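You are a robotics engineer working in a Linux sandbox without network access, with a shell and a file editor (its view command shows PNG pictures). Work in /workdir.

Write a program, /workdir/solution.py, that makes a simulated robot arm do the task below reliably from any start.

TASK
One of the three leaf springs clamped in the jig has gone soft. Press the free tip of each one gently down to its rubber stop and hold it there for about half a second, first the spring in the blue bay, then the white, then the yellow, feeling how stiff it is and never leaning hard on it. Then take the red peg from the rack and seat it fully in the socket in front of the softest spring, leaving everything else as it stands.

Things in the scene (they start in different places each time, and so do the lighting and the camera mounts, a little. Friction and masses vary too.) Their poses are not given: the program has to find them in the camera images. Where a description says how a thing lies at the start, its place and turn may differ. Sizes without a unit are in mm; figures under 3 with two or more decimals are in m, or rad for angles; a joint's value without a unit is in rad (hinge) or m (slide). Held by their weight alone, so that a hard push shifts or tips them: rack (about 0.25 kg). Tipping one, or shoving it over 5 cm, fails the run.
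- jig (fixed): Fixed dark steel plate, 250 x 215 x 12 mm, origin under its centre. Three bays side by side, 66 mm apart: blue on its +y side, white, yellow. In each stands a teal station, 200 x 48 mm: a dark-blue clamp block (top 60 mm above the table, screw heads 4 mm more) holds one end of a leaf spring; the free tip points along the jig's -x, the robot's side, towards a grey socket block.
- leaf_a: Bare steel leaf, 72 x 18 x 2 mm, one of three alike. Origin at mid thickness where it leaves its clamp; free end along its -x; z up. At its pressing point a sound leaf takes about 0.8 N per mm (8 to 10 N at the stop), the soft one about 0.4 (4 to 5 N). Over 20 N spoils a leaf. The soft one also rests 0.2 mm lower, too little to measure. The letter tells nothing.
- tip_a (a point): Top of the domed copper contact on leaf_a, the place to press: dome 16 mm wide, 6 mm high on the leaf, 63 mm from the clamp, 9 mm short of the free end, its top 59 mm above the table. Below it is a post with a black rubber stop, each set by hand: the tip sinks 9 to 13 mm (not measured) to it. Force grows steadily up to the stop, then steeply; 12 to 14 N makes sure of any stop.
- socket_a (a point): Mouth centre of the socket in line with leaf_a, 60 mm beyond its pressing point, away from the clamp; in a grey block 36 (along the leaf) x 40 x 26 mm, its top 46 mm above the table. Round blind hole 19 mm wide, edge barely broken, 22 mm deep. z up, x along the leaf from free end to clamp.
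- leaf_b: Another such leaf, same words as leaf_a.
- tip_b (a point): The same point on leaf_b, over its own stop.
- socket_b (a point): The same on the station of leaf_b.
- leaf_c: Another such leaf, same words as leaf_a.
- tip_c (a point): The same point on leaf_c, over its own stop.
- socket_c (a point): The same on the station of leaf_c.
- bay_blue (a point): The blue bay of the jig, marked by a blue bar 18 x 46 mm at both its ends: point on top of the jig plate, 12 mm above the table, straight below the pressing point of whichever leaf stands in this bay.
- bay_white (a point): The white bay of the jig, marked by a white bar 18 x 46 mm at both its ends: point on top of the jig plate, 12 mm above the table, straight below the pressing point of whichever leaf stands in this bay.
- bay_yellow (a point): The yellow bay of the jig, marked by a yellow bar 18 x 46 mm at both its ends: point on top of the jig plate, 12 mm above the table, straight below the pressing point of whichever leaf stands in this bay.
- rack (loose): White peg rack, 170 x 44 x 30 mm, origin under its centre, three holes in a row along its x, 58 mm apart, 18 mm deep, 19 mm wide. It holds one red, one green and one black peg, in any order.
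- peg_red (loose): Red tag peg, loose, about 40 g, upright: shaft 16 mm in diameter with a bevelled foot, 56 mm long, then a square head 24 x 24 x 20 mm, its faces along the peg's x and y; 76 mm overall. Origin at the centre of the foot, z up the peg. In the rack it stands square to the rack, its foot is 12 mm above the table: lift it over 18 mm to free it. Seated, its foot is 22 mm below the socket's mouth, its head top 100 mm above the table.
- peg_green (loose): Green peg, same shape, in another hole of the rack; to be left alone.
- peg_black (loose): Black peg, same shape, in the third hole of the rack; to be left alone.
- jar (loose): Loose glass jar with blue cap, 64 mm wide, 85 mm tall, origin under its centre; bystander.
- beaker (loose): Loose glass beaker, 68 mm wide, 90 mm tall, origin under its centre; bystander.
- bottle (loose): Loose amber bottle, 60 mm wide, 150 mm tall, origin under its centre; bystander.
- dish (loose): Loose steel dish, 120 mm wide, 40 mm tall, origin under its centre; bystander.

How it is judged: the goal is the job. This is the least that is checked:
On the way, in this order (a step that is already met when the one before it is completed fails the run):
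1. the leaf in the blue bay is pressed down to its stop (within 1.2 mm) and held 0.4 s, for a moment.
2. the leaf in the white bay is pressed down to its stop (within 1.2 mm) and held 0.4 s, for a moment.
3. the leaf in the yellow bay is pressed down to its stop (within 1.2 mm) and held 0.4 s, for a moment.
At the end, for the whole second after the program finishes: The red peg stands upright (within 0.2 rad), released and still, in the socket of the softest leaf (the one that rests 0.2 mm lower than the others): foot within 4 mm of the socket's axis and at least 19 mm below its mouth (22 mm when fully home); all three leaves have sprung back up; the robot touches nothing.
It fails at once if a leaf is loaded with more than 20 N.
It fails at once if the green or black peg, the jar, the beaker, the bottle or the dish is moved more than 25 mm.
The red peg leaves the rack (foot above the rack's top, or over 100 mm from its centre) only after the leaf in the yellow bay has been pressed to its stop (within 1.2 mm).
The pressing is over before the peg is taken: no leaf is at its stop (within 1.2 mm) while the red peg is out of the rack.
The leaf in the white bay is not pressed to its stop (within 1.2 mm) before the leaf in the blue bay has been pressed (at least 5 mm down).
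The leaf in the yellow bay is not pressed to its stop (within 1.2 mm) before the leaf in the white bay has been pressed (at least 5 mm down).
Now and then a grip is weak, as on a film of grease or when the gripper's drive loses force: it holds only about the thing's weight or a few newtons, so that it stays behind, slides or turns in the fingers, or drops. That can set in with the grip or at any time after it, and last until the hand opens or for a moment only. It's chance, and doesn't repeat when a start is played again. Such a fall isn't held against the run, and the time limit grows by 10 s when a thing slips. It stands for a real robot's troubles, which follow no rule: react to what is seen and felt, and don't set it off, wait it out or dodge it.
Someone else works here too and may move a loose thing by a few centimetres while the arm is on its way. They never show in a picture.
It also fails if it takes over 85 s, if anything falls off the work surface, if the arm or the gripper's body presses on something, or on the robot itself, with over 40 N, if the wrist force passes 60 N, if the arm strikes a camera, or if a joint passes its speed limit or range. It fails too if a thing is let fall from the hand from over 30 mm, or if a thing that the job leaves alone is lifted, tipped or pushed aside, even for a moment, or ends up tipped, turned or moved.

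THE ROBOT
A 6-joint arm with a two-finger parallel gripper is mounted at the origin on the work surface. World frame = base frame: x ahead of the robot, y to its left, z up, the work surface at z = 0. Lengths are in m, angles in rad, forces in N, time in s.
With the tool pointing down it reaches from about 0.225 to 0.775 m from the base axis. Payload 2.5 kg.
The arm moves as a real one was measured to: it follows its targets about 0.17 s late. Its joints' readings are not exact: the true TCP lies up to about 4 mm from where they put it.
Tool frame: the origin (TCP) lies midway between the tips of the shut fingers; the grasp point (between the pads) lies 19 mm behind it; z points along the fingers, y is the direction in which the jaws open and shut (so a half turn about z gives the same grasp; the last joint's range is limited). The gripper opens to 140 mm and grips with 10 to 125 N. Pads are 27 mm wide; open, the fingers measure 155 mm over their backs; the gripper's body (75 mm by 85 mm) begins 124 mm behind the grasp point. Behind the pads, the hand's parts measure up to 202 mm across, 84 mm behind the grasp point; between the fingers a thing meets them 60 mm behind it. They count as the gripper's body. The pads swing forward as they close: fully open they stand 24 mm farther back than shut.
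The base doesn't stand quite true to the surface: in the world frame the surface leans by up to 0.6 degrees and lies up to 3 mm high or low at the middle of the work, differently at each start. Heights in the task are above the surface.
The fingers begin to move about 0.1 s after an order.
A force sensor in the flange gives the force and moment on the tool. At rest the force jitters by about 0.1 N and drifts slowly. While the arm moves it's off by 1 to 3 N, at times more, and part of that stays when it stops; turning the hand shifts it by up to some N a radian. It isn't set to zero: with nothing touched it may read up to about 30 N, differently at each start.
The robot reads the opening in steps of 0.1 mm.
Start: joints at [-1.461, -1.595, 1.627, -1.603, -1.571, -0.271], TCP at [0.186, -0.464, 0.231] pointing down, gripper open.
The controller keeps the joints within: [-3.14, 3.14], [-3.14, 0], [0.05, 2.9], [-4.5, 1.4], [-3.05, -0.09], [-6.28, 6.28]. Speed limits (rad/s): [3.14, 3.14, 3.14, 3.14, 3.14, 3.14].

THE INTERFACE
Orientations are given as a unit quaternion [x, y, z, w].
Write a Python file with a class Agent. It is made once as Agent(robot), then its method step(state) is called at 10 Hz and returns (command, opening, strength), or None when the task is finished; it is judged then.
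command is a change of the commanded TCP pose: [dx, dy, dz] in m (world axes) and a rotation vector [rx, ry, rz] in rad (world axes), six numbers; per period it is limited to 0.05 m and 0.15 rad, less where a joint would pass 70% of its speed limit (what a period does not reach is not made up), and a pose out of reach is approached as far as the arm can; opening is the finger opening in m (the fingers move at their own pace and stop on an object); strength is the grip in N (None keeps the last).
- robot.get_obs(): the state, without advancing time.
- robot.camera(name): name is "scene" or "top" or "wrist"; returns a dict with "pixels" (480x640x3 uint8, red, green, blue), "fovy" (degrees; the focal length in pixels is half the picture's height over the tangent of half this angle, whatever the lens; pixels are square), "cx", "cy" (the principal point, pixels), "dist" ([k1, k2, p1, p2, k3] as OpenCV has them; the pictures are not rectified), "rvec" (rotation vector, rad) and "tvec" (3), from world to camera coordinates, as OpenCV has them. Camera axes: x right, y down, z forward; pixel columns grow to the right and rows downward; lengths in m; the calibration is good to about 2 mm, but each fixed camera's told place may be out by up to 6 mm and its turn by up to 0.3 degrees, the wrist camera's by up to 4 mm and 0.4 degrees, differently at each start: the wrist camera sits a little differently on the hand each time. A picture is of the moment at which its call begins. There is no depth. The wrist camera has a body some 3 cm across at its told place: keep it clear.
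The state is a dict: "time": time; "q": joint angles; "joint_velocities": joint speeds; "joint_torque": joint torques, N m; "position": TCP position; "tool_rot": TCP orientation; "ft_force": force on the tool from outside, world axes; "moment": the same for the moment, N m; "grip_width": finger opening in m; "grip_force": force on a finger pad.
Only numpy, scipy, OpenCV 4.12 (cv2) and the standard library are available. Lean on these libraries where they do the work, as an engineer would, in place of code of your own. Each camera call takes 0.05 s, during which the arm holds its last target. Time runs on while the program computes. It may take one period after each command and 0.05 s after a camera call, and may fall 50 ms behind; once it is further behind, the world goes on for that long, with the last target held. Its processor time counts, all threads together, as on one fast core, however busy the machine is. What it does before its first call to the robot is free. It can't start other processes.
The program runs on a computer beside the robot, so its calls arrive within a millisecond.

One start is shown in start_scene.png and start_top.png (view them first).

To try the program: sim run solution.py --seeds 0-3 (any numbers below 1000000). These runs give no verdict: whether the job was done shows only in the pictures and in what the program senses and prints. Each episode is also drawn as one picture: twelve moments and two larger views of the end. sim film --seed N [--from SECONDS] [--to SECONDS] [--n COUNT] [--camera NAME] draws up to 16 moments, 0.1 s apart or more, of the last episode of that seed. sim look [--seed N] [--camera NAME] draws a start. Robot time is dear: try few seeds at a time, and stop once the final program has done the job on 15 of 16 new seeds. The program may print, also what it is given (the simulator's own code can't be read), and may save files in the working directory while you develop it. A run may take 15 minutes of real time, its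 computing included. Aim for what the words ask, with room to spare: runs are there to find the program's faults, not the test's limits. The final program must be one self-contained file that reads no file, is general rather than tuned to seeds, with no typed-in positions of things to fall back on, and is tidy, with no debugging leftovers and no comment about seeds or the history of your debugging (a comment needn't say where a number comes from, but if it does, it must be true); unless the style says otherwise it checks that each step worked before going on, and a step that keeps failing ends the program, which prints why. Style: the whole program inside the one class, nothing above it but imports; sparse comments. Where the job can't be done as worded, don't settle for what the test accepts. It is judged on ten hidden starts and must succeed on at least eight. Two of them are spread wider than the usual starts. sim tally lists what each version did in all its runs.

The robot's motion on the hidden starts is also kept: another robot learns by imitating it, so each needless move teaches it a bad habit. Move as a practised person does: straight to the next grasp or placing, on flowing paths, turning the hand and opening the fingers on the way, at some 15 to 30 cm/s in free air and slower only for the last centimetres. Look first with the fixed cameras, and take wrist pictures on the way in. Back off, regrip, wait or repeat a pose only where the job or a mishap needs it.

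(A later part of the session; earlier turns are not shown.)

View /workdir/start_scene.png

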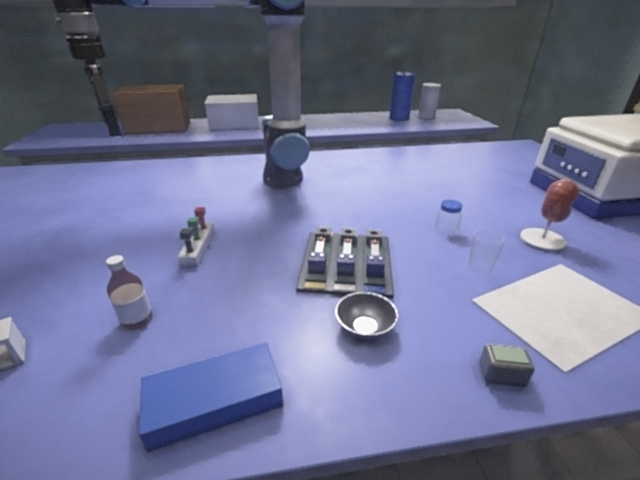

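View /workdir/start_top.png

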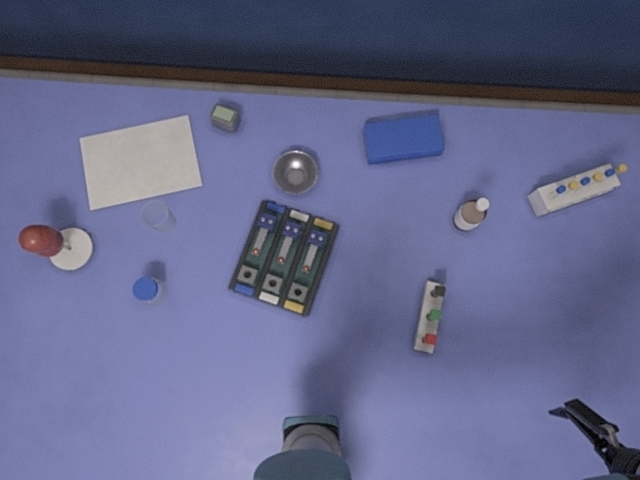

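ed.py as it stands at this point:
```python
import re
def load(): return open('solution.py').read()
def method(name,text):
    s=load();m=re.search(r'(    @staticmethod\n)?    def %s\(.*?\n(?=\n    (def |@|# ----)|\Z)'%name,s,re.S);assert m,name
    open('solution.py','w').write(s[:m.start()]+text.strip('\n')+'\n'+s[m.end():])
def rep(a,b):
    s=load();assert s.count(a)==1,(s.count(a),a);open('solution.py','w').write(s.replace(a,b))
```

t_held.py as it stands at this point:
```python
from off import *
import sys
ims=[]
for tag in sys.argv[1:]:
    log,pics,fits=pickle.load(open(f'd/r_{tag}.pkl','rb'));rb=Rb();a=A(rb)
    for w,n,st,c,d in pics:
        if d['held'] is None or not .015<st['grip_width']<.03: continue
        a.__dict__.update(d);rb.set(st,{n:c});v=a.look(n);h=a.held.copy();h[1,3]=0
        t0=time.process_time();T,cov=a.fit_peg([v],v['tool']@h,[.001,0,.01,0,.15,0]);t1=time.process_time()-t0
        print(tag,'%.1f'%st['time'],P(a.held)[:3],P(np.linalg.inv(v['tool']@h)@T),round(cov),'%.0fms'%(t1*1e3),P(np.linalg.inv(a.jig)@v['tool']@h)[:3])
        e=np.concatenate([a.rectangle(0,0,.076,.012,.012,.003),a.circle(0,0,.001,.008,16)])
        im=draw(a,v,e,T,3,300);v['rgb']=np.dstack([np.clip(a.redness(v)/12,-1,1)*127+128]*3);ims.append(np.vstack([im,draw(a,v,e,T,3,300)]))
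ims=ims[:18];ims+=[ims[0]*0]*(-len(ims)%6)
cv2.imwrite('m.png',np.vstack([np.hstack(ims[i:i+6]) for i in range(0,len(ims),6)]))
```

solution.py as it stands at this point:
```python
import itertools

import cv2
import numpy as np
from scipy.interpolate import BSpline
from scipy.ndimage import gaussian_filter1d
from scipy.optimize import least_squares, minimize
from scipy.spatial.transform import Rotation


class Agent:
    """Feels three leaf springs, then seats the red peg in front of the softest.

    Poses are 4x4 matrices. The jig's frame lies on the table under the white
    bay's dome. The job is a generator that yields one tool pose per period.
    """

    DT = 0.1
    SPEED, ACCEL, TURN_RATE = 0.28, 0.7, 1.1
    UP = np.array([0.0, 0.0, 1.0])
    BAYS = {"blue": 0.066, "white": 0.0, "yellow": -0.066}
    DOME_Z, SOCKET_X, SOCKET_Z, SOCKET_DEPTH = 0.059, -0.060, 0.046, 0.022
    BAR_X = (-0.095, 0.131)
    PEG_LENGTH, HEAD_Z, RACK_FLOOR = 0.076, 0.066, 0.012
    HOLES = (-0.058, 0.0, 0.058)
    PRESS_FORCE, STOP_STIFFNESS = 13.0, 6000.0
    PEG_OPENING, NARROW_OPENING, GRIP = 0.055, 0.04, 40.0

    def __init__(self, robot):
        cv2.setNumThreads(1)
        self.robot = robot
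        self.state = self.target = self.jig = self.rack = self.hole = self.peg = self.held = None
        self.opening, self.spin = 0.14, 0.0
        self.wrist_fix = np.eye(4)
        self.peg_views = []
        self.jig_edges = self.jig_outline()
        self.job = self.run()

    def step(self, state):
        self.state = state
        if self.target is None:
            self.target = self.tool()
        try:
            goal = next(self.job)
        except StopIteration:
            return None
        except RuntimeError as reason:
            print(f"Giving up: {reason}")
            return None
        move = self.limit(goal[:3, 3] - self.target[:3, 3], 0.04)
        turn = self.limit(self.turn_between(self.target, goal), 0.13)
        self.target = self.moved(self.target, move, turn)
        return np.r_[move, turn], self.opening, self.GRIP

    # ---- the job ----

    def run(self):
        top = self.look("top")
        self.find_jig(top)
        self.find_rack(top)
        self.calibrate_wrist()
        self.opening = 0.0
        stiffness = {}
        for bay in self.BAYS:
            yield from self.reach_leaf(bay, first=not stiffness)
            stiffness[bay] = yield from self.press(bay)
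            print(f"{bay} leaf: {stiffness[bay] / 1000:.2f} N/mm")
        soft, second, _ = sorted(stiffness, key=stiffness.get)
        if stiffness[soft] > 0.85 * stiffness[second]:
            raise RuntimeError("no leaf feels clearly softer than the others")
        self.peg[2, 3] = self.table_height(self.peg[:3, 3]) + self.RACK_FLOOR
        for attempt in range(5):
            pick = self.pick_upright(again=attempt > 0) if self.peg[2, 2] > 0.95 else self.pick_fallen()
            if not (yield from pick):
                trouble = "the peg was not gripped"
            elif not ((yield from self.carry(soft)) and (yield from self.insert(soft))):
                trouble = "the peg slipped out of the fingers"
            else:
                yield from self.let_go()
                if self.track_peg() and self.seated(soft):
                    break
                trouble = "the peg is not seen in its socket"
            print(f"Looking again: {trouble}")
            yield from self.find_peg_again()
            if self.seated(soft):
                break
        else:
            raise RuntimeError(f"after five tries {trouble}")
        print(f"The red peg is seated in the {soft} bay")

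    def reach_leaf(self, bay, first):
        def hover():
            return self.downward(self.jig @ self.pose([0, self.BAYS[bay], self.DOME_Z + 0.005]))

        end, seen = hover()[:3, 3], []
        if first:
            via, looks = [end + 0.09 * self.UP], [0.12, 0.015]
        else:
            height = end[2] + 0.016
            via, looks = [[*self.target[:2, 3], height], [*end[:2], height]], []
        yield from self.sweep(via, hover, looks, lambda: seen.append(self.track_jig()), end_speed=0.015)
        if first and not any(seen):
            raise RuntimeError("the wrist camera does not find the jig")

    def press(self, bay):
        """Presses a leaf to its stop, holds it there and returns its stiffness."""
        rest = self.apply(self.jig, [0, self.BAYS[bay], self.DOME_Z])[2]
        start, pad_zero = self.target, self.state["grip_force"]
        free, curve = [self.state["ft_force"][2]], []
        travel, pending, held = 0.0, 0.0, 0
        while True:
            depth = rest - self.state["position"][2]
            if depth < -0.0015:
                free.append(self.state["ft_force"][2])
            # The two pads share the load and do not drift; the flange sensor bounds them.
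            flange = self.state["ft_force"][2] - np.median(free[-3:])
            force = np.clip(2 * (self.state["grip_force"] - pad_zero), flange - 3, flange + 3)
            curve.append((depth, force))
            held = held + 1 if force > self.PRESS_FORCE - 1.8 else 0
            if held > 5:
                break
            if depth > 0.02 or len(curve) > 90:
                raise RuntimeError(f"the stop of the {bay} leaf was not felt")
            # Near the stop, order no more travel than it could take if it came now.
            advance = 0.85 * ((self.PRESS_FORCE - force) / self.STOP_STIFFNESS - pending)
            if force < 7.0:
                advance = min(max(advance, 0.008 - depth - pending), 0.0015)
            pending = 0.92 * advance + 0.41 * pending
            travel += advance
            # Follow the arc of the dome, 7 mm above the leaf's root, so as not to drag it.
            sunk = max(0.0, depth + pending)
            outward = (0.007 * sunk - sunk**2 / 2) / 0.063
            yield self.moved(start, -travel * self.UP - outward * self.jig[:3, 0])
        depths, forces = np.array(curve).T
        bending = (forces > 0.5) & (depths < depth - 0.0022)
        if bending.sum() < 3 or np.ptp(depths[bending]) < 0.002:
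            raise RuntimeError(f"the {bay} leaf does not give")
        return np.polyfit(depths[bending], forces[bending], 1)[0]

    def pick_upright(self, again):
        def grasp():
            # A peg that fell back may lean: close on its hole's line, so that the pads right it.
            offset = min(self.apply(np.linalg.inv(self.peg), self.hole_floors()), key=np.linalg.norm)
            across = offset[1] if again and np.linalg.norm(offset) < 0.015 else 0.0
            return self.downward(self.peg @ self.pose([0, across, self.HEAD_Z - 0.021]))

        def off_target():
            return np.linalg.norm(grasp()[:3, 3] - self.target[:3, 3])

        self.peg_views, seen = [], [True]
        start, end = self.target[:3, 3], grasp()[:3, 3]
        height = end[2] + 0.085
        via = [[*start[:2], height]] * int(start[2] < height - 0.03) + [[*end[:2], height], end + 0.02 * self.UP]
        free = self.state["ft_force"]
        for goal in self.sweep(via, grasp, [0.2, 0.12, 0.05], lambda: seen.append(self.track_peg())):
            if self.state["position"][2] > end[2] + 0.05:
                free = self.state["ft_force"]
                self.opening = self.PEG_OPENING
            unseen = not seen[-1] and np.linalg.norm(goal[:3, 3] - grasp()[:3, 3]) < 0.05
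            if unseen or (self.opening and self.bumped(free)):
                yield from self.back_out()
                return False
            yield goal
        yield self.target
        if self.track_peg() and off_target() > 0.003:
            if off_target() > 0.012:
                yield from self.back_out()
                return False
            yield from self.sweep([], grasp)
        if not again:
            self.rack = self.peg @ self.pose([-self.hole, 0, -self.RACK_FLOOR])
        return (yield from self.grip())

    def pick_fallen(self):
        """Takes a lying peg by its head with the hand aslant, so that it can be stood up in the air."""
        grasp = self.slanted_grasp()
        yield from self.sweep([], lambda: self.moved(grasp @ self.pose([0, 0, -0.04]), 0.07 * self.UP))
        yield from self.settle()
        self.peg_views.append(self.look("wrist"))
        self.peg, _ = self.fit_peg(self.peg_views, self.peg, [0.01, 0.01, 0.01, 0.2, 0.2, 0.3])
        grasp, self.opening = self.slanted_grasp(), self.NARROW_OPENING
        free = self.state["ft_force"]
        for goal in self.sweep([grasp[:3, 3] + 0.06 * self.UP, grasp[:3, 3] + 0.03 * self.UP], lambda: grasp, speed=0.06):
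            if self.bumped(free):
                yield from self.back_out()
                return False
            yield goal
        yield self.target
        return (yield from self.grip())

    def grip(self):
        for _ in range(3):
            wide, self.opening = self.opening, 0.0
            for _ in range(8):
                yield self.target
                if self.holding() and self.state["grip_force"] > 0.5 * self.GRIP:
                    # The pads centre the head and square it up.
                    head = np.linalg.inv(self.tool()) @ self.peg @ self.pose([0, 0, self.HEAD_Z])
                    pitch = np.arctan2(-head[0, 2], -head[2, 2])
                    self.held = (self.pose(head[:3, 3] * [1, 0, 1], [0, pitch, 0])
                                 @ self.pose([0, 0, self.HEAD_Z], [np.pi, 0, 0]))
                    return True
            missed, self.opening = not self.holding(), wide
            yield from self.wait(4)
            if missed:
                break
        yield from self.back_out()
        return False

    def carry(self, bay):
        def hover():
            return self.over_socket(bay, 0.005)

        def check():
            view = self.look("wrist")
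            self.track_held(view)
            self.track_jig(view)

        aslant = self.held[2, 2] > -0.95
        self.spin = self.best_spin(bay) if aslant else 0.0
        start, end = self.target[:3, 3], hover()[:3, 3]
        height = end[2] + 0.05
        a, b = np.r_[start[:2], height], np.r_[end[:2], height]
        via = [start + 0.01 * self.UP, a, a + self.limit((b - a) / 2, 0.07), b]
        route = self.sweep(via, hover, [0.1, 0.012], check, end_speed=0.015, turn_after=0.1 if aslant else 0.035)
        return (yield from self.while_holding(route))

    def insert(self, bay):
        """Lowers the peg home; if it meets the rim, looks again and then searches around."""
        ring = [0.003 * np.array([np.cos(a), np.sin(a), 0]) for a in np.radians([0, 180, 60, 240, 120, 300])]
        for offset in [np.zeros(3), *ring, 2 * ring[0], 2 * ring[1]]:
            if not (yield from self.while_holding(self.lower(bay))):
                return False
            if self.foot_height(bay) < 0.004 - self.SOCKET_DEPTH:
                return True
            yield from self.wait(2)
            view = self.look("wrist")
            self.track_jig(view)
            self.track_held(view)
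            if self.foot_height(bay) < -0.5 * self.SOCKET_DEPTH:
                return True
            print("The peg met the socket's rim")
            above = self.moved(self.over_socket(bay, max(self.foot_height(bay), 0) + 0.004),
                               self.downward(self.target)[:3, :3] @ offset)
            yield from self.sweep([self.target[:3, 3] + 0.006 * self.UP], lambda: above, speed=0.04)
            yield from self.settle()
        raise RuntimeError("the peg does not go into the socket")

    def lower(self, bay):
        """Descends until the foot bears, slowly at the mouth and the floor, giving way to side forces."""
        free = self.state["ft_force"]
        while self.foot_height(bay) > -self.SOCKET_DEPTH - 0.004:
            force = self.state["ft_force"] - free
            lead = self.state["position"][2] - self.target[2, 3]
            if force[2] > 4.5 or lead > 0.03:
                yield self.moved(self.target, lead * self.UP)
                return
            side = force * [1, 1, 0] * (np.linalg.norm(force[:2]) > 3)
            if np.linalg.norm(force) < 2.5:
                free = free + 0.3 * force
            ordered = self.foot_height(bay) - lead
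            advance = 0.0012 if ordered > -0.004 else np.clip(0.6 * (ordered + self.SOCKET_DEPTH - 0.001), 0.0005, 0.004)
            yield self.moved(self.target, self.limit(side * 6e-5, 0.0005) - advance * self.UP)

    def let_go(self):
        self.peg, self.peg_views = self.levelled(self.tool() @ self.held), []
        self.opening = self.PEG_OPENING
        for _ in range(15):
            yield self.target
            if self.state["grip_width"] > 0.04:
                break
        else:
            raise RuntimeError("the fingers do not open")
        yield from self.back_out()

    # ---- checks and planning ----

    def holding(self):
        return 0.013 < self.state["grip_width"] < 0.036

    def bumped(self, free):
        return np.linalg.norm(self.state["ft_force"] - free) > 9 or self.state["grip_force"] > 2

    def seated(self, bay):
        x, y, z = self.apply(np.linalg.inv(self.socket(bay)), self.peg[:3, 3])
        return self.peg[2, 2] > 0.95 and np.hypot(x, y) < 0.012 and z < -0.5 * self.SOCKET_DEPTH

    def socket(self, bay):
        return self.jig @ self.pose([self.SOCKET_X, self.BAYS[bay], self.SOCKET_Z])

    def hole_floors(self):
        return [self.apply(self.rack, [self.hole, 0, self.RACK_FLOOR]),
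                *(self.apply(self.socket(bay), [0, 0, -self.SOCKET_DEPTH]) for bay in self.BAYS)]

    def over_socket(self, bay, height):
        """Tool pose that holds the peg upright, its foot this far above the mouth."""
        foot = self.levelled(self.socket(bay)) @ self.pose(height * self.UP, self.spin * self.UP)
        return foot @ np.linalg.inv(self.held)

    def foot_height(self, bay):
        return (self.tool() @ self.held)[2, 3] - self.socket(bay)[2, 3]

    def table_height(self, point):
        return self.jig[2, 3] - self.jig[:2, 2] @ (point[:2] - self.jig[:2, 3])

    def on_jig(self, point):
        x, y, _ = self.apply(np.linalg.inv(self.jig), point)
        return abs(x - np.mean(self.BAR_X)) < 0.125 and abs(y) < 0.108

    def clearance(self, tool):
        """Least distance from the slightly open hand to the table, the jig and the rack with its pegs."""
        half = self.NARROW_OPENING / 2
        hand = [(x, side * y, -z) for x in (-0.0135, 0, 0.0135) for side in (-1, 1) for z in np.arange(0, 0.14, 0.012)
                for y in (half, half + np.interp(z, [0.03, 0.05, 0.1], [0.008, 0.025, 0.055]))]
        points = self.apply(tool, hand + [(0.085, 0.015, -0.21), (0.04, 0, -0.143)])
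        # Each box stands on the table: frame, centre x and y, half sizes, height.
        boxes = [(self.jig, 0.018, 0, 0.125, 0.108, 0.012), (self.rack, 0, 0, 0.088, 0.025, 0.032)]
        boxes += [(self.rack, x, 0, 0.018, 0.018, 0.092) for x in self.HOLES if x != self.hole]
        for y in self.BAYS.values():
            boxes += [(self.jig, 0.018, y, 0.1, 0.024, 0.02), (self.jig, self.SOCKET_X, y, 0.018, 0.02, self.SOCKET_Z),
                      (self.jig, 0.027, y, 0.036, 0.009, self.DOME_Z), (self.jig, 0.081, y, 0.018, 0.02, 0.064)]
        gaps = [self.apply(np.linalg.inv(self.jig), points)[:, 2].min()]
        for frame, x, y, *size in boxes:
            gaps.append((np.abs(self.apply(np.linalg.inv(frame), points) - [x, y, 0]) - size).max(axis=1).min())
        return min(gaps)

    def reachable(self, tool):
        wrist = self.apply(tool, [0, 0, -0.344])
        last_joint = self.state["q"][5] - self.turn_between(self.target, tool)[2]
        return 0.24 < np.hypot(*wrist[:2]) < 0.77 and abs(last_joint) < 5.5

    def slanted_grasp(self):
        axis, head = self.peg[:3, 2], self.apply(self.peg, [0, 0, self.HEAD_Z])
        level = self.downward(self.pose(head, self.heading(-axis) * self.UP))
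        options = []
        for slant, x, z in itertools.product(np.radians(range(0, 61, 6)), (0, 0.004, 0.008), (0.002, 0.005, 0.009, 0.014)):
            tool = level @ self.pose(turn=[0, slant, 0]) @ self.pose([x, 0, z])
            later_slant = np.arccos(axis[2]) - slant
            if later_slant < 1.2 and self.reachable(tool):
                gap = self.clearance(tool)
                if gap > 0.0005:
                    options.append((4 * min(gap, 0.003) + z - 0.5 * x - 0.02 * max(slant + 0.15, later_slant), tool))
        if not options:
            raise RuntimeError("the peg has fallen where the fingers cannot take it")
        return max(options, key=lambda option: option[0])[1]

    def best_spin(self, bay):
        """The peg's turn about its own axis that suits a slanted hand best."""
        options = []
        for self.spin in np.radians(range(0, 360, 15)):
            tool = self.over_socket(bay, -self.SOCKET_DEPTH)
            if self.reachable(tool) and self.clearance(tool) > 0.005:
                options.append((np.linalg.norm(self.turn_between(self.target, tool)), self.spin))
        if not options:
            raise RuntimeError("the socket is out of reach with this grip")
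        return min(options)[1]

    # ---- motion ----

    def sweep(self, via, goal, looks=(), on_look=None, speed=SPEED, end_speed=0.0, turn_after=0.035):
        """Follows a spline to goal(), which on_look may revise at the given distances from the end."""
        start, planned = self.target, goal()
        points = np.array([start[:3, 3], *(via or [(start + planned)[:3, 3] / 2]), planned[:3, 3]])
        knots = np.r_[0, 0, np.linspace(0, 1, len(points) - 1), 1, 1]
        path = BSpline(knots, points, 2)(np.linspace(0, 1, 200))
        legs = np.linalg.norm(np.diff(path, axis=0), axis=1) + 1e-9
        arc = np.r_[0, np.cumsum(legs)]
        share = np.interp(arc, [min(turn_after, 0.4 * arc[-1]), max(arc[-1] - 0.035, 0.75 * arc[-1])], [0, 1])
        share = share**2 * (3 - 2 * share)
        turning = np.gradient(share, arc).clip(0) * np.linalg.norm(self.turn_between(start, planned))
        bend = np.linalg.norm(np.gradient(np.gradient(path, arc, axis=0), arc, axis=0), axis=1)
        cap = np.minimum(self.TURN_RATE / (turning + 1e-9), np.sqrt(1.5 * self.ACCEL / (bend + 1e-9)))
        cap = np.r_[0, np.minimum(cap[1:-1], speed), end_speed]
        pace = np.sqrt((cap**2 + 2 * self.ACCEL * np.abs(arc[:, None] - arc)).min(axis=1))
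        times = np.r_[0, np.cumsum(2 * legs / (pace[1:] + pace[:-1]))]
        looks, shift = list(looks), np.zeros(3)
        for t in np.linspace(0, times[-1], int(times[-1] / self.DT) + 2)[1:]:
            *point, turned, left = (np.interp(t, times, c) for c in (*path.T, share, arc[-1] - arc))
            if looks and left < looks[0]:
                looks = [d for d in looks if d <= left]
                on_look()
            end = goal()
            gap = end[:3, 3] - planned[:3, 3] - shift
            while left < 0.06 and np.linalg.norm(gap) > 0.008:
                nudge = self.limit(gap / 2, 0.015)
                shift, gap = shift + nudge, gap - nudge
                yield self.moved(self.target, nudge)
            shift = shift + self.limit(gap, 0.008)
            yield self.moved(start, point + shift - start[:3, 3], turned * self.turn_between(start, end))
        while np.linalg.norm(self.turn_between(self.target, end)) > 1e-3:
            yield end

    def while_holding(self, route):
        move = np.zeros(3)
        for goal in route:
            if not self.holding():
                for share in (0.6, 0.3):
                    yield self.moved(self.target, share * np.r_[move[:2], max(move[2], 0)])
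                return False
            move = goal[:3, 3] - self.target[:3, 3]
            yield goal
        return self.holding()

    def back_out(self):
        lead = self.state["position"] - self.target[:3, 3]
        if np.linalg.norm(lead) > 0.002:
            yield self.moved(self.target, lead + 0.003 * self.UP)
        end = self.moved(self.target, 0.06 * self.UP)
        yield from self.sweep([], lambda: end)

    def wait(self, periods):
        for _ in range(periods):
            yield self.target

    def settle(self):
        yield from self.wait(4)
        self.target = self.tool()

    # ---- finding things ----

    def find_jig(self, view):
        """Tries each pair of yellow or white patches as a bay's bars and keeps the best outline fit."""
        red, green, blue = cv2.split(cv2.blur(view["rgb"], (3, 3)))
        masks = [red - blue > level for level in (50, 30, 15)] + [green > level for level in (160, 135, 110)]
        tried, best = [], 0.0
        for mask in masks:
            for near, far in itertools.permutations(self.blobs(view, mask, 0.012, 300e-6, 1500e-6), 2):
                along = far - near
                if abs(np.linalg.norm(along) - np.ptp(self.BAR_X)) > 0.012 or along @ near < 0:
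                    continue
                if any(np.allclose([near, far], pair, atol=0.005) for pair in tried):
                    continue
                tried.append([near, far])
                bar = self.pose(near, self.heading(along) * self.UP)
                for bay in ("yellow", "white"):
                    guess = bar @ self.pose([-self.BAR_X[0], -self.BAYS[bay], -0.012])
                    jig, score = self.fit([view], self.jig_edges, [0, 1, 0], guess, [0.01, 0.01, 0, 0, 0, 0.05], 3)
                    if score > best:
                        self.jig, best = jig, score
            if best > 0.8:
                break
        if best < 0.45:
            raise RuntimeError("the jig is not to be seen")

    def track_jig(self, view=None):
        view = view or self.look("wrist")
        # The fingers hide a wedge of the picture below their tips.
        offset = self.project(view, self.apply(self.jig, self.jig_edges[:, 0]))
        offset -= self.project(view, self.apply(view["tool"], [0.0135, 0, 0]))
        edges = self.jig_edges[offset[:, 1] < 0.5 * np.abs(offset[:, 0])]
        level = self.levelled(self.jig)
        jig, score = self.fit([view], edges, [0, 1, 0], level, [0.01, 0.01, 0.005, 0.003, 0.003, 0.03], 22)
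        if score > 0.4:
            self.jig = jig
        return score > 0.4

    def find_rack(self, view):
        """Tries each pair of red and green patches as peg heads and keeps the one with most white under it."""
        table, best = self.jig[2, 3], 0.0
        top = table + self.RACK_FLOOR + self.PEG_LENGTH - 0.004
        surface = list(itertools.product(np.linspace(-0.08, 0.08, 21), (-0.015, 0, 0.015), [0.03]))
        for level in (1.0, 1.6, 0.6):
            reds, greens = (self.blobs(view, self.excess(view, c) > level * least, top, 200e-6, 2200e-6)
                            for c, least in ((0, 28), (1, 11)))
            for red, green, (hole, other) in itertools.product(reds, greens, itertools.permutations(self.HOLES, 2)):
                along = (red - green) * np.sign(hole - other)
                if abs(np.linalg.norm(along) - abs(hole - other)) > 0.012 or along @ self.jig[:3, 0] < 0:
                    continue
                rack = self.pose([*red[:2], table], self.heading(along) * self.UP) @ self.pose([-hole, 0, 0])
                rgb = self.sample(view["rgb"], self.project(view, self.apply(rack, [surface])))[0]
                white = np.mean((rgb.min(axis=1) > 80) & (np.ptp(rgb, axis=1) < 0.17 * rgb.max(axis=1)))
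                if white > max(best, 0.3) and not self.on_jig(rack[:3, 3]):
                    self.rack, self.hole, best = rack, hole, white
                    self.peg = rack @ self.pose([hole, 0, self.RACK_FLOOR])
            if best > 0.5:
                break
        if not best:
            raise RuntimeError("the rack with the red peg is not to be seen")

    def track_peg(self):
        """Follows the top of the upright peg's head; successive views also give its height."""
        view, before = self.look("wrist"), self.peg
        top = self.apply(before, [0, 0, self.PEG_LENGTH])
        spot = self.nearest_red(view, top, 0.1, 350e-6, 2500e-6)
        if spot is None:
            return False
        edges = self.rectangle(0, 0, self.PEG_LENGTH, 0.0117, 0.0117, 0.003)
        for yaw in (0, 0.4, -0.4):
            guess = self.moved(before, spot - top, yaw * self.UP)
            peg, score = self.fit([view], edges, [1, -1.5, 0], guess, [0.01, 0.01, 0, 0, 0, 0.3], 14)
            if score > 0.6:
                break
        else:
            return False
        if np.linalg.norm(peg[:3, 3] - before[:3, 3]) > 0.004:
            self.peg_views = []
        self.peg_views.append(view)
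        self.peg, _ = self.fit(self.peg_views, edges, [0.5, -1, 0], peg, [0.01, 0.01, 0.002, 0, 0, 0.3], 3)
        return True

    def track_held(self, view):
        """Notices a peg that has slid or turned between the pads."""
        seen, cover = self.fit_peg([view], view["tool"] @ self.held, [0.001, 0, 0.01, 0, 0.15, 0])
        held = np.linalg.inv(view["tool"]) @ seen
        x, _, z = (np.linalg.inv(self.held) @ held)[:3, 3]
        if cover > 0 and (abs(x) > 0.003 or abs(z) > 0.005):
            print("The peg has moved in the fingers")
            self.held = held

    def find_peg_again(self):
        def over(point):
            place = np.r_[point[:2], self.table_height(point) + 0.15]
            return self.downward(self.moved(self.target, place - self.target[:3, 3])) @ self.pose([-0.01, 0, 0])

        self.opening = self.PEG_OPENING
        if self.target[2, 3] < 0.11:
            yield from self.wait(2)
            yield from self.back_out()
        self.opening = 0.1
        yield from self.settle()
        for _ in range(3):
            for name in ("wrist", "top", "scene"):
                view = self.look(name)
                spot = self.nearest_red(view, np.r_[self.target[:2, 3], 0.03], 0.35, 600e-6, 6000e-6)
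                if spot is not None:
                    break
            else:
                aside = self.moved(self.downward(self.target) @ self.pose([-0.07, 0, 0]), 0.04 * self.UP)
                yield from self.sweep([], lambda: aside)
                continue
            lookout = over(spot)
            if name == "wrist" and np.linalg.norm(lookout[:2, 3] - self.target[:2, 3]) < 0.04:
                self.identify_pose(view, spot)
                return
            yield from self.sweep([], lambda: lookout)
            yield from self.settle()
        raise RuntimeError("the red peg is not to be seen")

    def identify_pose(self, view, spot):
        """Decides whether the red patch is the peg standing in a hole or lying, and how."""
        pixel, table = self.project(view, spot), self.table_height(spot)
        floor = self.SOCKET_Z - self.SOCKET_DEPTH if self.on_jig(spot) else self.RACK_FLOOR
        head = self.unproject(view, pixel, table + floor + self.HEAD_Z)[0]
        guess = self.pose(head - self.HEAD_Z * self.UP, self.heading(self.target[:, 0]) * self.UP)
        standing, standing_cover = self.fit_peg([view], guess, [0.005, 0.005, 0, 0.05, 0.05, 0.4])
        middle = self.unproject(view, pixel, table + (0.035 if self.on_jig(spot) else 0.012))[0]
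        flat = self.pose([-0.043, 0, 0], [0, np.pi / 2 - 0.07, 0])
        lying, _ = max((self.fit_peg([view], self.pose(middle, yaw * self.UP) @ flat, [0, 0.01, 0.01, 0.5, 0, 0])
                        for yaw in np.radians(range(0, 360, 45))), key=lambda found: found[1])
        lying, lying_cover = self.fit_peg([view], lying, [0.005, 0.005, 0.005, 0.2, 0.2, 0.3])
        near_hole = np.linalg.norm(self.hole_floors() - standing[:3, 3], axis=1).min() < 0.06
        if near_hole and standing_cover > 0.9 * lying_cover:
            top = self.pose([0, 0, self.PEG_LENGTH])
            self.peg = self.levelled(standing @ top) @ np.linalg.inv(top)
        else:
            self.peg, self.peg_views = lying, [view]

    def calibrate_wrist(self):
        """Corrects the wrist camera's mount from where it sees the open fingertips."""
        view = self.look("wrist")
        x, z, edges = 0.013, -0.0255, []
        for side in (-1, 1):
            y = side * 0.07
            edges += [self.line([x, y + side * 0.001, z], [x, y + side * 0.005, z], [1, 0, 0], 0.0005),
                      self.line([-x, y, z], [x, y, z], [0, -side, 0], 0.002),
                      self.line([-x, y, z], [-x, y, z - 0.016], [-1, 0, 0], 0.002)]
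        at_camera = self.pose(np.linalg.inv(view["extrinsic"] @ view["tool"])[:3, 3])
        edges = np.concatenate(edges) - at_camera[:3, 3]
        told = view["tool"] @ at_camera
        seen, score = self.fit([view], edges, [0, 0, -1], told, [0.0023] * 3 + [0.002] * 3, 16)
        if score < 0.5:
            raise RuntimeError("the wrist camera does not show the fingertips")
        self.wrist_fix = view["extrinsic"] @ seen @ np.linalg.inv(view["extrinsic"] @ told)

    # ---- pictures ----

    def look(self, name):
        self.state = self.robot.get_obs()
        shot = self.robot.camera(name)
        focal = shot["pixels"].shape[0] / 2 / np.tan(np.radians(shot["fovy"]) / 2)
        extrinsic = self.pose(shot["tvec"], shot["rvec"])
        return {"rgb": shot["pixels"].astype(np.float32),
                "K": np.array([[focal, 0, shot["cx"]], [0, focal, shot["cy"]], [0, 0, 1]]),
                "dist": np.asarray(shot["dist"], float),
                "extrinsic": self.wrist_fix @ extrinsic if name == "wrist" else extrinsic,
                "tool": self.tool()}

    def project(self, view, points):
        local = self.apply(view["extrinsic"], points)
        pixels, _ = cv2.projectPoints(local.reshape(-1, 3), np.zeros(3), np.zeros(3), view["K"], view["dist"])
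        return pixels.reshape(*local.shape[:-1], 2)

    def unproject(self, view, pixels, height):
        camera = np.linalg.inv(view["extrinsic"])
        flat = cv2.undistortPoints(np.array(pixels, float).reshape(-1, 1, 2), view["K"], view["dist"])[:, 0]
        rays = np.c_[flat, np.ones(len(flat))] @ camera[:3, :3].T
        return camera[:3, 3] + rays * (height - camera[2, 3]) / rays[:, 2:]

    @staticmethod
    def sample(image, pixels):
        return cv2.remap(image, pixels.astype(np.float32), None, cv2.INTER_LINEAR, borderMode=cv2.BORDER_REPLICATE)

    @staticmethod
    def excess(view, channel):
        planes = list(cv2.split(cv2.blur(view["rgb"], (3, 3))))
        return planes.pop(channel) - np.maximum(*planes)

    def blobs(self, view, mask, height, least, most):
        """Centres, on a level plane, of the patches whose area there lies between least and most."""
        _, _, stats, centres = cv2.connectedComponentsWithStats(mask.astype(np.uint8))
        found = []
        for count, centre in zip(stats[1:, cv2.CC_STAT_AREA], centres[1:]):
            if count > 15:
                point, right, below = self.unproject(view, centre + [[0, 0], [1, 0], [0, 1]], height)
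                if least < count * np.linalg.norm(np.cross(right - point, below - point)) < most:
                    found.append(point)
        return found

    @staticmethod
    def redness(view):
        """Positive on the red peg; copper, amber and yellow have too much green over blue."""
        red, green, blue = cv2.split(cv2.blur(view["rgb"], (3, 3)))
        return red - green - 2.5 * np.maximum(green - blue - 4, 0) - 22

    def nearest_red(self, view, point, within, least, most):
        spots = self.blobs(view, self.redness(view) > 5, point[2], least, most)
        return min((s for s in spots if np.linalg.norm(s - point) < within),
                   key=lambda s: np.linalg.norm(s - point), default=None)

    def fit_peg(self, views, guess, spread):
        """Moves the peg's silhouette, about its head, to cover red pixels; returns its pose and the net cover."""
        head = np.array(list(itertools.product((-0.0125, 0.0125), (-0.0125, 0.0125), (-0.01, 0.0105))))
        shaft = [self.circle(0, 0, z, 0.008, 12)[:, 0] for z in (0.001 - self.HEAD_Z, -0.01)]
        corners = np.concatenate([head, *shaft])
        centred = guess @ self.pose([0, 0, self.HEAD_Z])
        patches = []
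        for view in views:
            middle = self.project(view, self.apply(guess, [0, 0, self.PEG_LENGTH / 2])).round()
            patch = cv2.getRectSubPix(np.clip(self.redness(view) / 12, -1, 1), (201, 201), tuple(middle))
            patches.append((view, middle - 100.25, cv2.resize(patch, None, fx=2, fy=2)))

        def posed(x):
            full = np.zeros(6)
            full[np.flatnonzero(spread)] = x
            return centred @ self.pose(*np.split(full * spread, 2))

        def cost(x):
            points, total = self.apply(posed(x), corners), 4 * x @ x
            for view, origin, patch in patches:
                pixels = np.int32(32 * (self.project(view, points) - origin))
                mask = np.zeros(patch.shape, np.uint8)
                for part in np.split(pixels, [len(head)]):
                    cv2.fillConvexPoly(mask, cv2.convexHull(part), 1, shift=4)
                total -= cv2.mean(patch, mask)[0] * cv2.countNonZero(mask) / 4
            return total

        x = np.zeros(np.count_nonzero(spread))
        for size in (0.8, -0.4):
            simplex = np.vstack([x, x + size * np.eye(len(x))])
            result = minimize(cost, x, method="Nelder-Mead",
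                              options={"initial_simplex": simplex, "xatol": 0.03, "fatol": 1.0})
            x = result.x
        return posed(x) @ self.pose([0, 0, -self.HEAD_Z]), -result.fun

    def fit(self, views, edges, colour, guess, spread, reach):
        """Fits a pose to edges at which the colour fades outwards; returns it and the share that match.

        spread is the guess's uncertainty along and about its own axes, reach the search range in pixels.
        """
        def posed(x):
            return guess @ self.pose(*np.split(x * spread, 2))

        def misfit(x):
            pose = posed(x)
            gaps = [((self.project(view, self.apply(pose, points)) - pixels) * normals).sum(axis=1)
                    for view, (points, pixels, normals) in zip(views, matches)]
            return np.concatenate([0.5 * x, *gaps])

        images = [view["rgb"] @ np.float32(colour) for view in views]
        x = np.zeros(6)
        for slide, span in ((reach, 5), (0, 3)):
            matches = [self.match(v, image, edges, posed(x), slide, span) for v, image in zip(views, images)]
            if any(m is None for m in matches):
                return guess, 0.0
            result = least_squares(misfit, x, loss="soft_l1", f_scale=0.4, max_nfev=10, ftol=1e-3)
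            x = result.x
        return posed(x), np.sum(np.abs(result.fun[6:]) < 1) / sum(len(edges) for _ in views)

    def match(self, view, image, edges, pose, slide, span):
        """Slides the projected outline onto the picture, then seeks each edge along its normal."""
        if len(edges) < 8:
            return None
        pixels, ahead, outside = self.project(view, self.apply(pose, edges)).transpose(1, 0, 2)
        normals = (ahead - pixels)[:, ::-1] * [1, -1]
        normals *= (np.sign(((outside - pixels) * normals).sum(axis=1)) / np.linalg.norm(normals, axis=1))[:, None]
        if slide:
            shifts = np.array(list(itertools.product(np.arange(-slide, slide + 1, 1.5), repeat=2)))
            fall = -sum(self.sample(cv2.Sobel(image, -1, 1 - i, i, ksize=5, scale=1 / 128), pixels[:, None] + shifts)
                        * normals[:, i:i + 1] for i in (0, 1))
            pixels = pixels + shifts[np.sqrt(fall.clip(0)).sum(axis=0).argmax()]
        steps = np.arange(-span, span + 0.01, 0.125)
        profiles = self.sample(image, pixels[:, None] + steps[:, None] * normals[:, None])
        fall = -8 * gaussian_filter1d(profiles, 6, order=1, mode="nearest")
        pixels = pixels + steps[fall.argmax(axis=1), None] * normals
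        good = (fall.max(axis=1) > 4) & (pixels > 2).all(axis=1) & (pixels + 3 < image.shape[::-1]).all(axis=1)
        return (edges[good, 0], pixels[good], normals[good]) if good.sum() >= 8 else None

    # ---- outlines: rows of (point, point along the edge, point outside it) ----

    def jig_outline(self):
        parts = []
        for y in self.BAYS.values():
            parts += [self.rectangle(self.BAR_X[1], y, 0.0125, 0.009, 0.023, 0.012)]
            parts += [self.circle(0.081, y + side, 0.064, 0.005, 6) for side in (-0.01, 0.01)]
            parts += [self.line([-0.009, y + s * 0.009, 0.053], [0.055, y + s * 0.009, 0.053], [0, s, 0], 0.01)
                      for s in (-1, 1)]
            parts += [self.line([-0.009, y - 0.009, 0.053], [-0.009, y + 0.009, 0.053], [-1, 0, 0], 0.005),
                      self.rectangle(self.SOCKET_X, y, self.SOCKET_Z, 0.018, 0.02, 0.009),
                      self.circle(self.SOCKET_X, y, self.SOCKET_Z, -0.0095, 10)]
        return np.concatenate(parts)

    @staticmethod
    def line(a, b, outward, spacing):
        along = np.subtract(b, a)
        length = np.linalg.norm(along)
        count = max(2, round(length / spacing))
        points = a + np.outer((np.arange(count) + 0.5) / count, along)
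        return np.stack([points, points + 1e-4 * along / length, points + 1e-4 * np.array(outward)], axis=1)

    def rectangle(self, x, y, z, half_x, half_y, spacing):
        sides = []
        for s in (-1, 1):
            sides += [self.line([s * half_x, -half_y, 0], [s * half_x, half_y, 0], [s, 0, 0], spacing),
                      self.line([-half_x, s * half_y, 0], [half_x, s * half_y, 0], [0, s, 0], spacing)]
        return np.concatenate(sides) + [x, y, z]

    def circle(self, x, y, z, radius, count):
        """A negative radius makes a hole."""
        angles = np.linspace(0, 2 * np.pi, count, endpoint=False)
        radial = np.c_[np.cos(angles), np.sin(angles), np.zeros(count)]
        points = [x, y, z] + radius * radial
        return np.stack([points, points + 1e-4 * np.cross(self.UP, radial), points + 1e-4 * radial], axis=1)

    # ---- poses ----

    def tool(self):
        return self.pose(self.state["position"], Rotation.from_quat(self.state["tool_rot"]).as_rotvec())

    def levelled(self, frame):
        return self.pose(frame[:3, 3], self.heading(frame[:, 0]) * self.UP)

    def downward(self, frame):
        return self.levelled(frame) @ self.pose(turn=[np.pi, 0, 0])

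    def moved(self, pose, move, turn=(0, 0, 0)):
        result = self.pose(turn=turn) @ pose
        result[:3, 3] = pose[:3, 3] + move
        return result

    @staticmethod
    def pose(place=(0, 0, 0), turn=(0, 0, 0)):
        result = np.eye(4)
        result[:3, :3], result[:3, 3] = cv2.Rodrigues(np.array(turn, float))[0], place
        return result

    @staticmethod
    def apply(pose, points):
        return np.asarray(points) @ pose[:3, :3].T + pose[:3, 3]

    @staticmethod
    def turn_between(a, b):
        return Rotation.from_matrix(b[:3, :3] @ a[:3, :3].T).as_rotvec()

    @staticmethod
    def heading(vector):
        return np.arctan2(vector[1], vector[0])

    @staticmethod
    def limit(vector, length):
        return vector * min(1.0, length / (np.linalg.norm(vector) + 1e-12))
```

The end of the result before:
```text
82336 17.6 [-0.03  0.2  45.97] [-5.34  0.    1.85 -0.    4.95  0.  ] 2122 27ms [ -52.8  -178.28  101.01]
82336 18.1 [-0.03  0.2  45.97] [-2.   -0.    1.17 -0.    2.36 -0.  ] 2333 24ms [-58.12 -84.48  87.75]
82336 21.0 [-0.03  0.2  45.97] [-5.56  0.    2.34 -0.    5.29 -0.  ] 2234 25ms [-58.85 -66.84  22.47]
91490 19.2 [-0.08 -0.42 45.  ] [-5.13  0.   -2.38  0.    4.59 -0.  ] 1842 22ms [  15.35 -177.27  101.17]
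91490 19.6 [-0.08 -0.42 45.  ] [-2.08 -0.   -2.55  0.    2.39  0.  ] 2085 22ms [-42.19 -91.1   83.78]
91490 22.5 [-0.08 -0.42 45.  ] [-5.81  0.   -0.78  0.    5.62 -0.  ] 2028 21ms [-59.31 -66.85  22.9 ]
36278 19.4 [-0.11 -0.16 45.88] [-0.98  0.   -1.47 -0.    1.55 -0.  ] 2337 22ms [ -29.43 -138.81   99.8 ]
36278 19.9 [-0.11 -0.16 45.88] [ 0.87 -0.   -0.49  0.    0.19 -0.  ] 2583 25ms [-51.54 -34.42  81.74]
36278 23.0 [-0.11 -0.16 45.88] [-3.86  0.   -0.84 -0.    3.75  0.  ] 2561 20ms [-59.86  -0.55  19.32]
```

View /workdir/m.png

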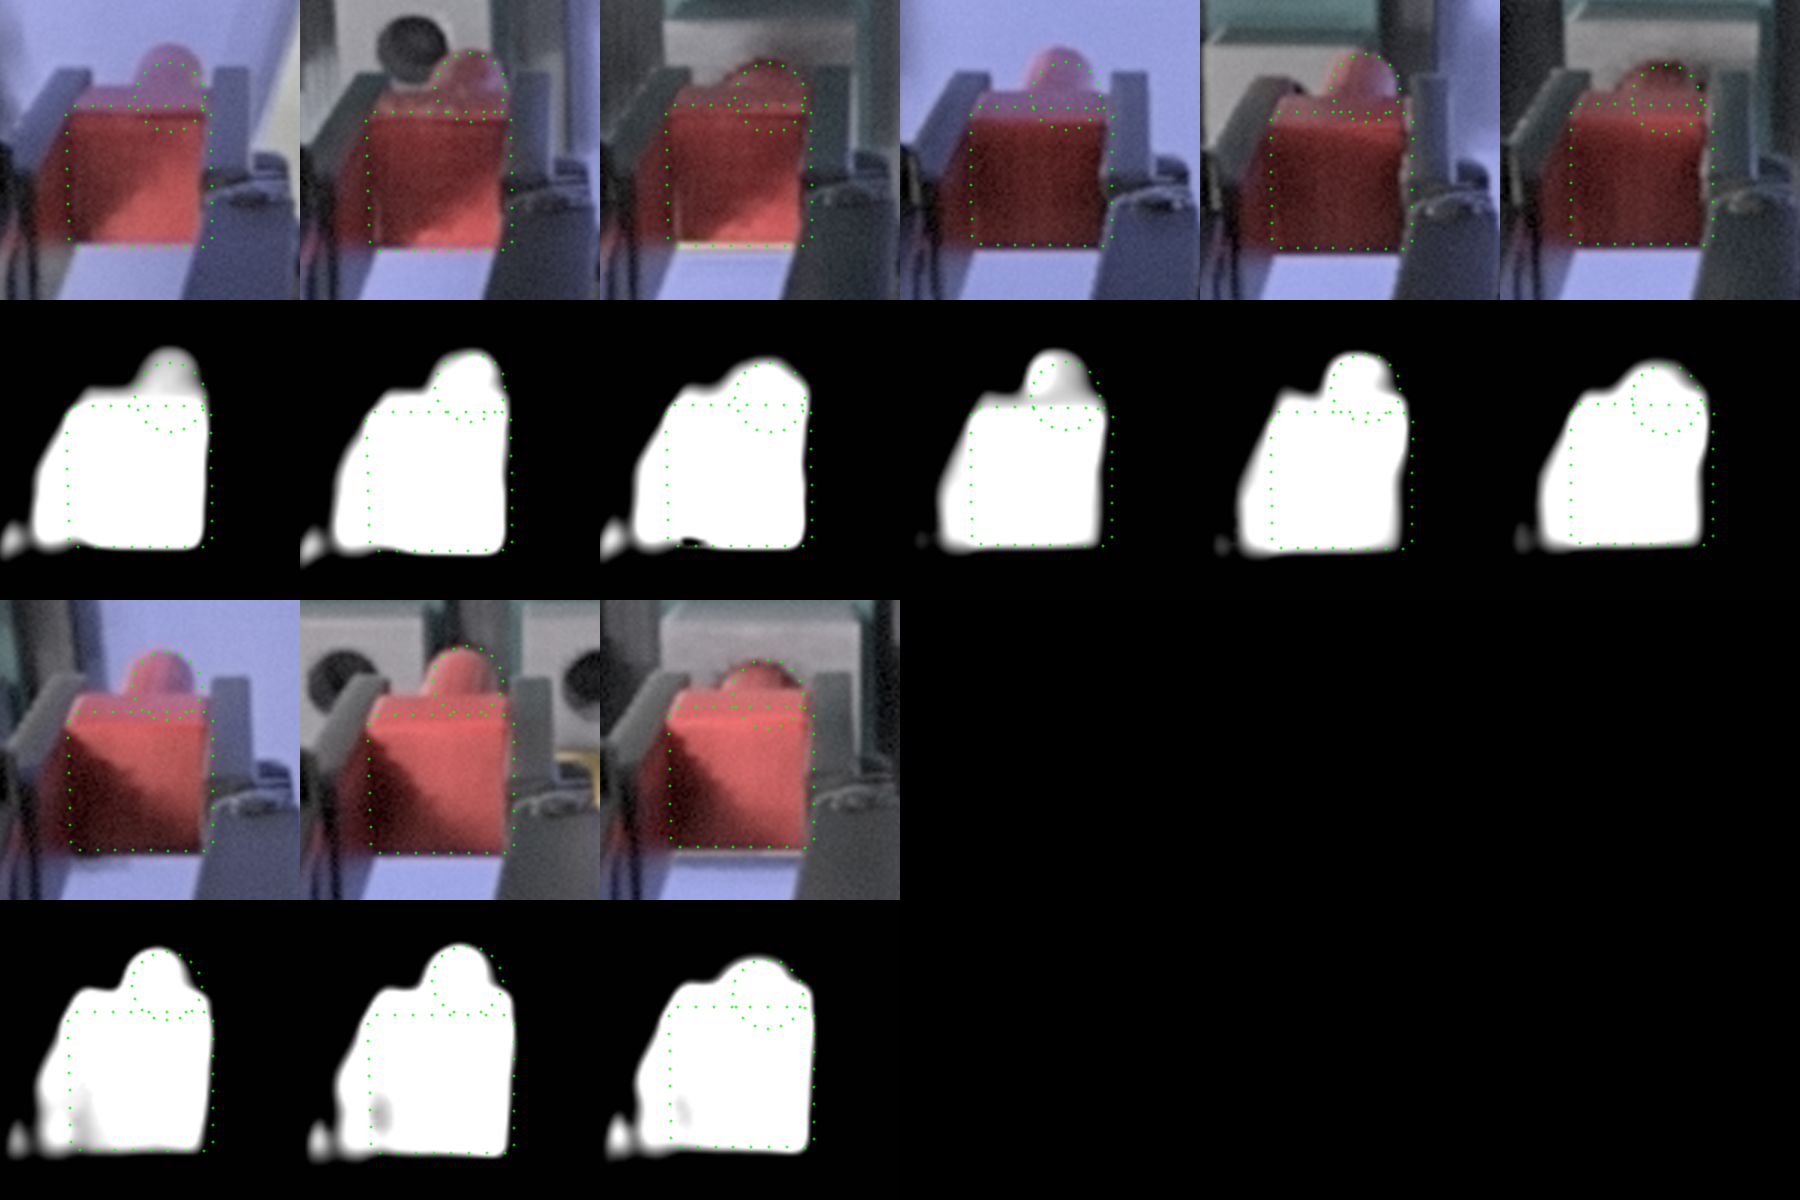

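```bash
cd /workdir; cat > e1.py <<'E'
from ed import *
rep("np.maximum(green - blue - 4, 0) - 22","np.maximum(green - blue - 4, 0) - 13")
rep("self.redness(view) > 5","self.redness(view) > 14")
rep('''            patch = cv2.getRectSubPix(np.clip(self.redness(view) / 12, -1, 1), (201, 201), tuple(middle))
''','''            votes = np.clip(self.redness(view) / 10, -1, 1)
            for side in (-1, 1):
                # The pads hide the peg and mirror it, so they count neither way.
                across = side * (view["opening"] / 2 + np.array([-0.0015, 0.008]))
                pad = self.apply(view["tool"], list(itertools.product((-0.0135, 0.0135), across, (-0.002, -0.07))))
                cv2.fillConvexPoly(votes, cv2.convexHull(np.int32(self.project(view, pad))), 0)
            patch = cv2.getRectSubPix(votes, (241, 241), tuple(middle))
''')
rep("middle - 100.25","middle - 120.25")
rep('''"tool": self.tool()}''','''"tool": self.tool(), "opening": self.state["grip_width"]}''')
rep("(-0.0125, 0.0125), (-0.0125, 0.0125), (-0.01, 0.0105)","(-0.0128, 0.0128), (-0.0128, 0.0128), (-0.0105, 0.0105)")
method('carry','''
    def carry(self, bay):
        def hover():
            return self.over_socket(bay, 0.007)

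        aslant = self.held[2, 2] > -0.95
        self.spin = self.best_spin(bay) if aslant else 0.0
        start, end = self.target[:3, 3], hover()[:3, 3]
        height = end[2] + 0.048
        a, b = np.r_[start[:2], height], np.r_[end[:2], height]
        via = [start + 0.01 * self.UP, a, a + self.limit((b - a) / 2, 0.07), b]
        route = self.sweep(via, hover, [0.05], self.track_held, end_speed=0.015, turn_after=0.1 if aslant else 0.035)
        return (yield from self.while_holding(route))
''')
method('insert','''
    def insert(self, bay):
        """Lowers the peg home; if it meets the rim, looks again and then searches around."""
        ring = [0.003 * np.array([np.cos(a), np.sin(a), 0]) for a in np.radians([0, 180, 60, 240, 120, 300])]
        for offset in [np.zeros(3), *ring, 2 * ring[0], 2 * ring[1]]:
            if not (yield from self.while_holding(self.lower(bay, offset))):
                return False
            if self.foot_height(bay) < -0.6 * self.SOCKET_DEPTH:
                return True
            print("The peg met the socket's rim")
            above = self.moved(self.target, (0.007 - min(self.foot_height(bay), 0)) * self.UP)
            yield from self.sweep([], lambda: above)
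            yield from self.wait(2)
        raise RuntimeError("the peg does not go into the socket")
''')
method('lower','''
    def lower(self, bay, offset):
        """Takes aim, then descends until the foot bears, slowly at the mouth and the floor."""
        yield self.moved(self.target, -0.0012 * self.UP)
        view = self.look("wrist")
        self.track_jig(view)
        self.track_held(view)
        ordered = (self.target @ self.held)[2, 3] - self.socket(bay)[2, 3]
        aim = self.moved(self.over_socket(bay, max(ordered - 0.0012, 0.003)), self.levelled(self.target)[:3, :3] @ offset)
        if np.linalg.norm(aim[:3, 3] - self.target[:3, 3]) > 0.003:
            yield from self.sweep([], lambda: aim)
        yield aim
        free = self.state["ft_force"]
        while self.foot_height(bay) > -self.SOCKET_DEPTH - 0.006:
            force = self.state["ft_force"] - free
            lead = self.state["position"][2] - self.target[2, 3]
            if force[2] > 4 or lead > 0.015:
                yield self.moved(self.target, (lead + 0.0003) * self.UP)
                return
            if np.linalg.norm(force) < 2.5:
                free = free + 0.3 * force
            give = self.limit(6e-5 * force * [1, 1, 0], 0.0005) if np.linalg.norm(force[:2]) > 3 else 0
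            depth = lead - self.foot_height(bay)
            advance = np.interp(depth, [0.003, 0.005, 0.012, 0.019], [0.0012, 0.003, 0.003, 0.0007])
            yield self.moved(self.target, give - advance * self.UP)
''')
rep('''    def track_held(self, view):
        """Notices a peg that has slid or turned between the pads."""
''','''    def track_held(self, view=None):
        """Notices a peg that has slid or turned between the pads."""
        view = view or self.look("wrist")
''')
E
python3 e1.py; python3 t_held.py 82336 91490 36278
```

```text
82336 17.6 [-0.03  0.2  45.97] [-2.09  0.   -0.89 -0.    1.83  0.  ] 1706 33ms [ -52.8  -178.28  101.01]
82336 18.1 [-0.03  0.2  45.97] [-0.95 -0.   -0.93 -0.    0.91 -0.  ] 1780 21ms [-58.12 -84.48  87.75]
82336 21.0 [-0.03  0.2  45.97] [-3.85  0.   -0.31 -0.    3.24 -0.  ] 1678 19ms [-58.85 -66.84  22.47]
91490 19.2 [-0.08 -0.42 45.  ] [-1.93  0.   -2.37 -0.    2.12 -0.  ] 1786 21ms [  15.35 -177.27  101.17]
91490 19.6 [-0.08 -0.42 45.  ] [-1.08  0.   -3.06  0.    1.23 -0.  ] 1875 23ms [-42.19 -91.1   83.78]
91490 22.5 [-0.08 -0.42 45.  ] [-4.23  0.   -2.43  0.    3.87 -0.  ] 1793 20ms [-59.31 -66.85  22.9 ]
36278 19.4 [-0.11 -0.16 45.88] [-0.34 -0.   -2.6  -0.    0.78 -0.  ] 1840 19ms [ -29.43 -138.81   99.8 ]
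36278 19.9 [-0.11 -0.16 45.88] [ 1.42  0.   -3.12  0.   -0.9  -0.  ] 1930 24ms [-51.54 -34.42  81.74]
36278 23.0 [-0.11 -0.16 45.88] [-2.15  0.   -1.24 -0.    2.18  0.  ] 1851 21ms [-59.86  -0.55  19.32]
```

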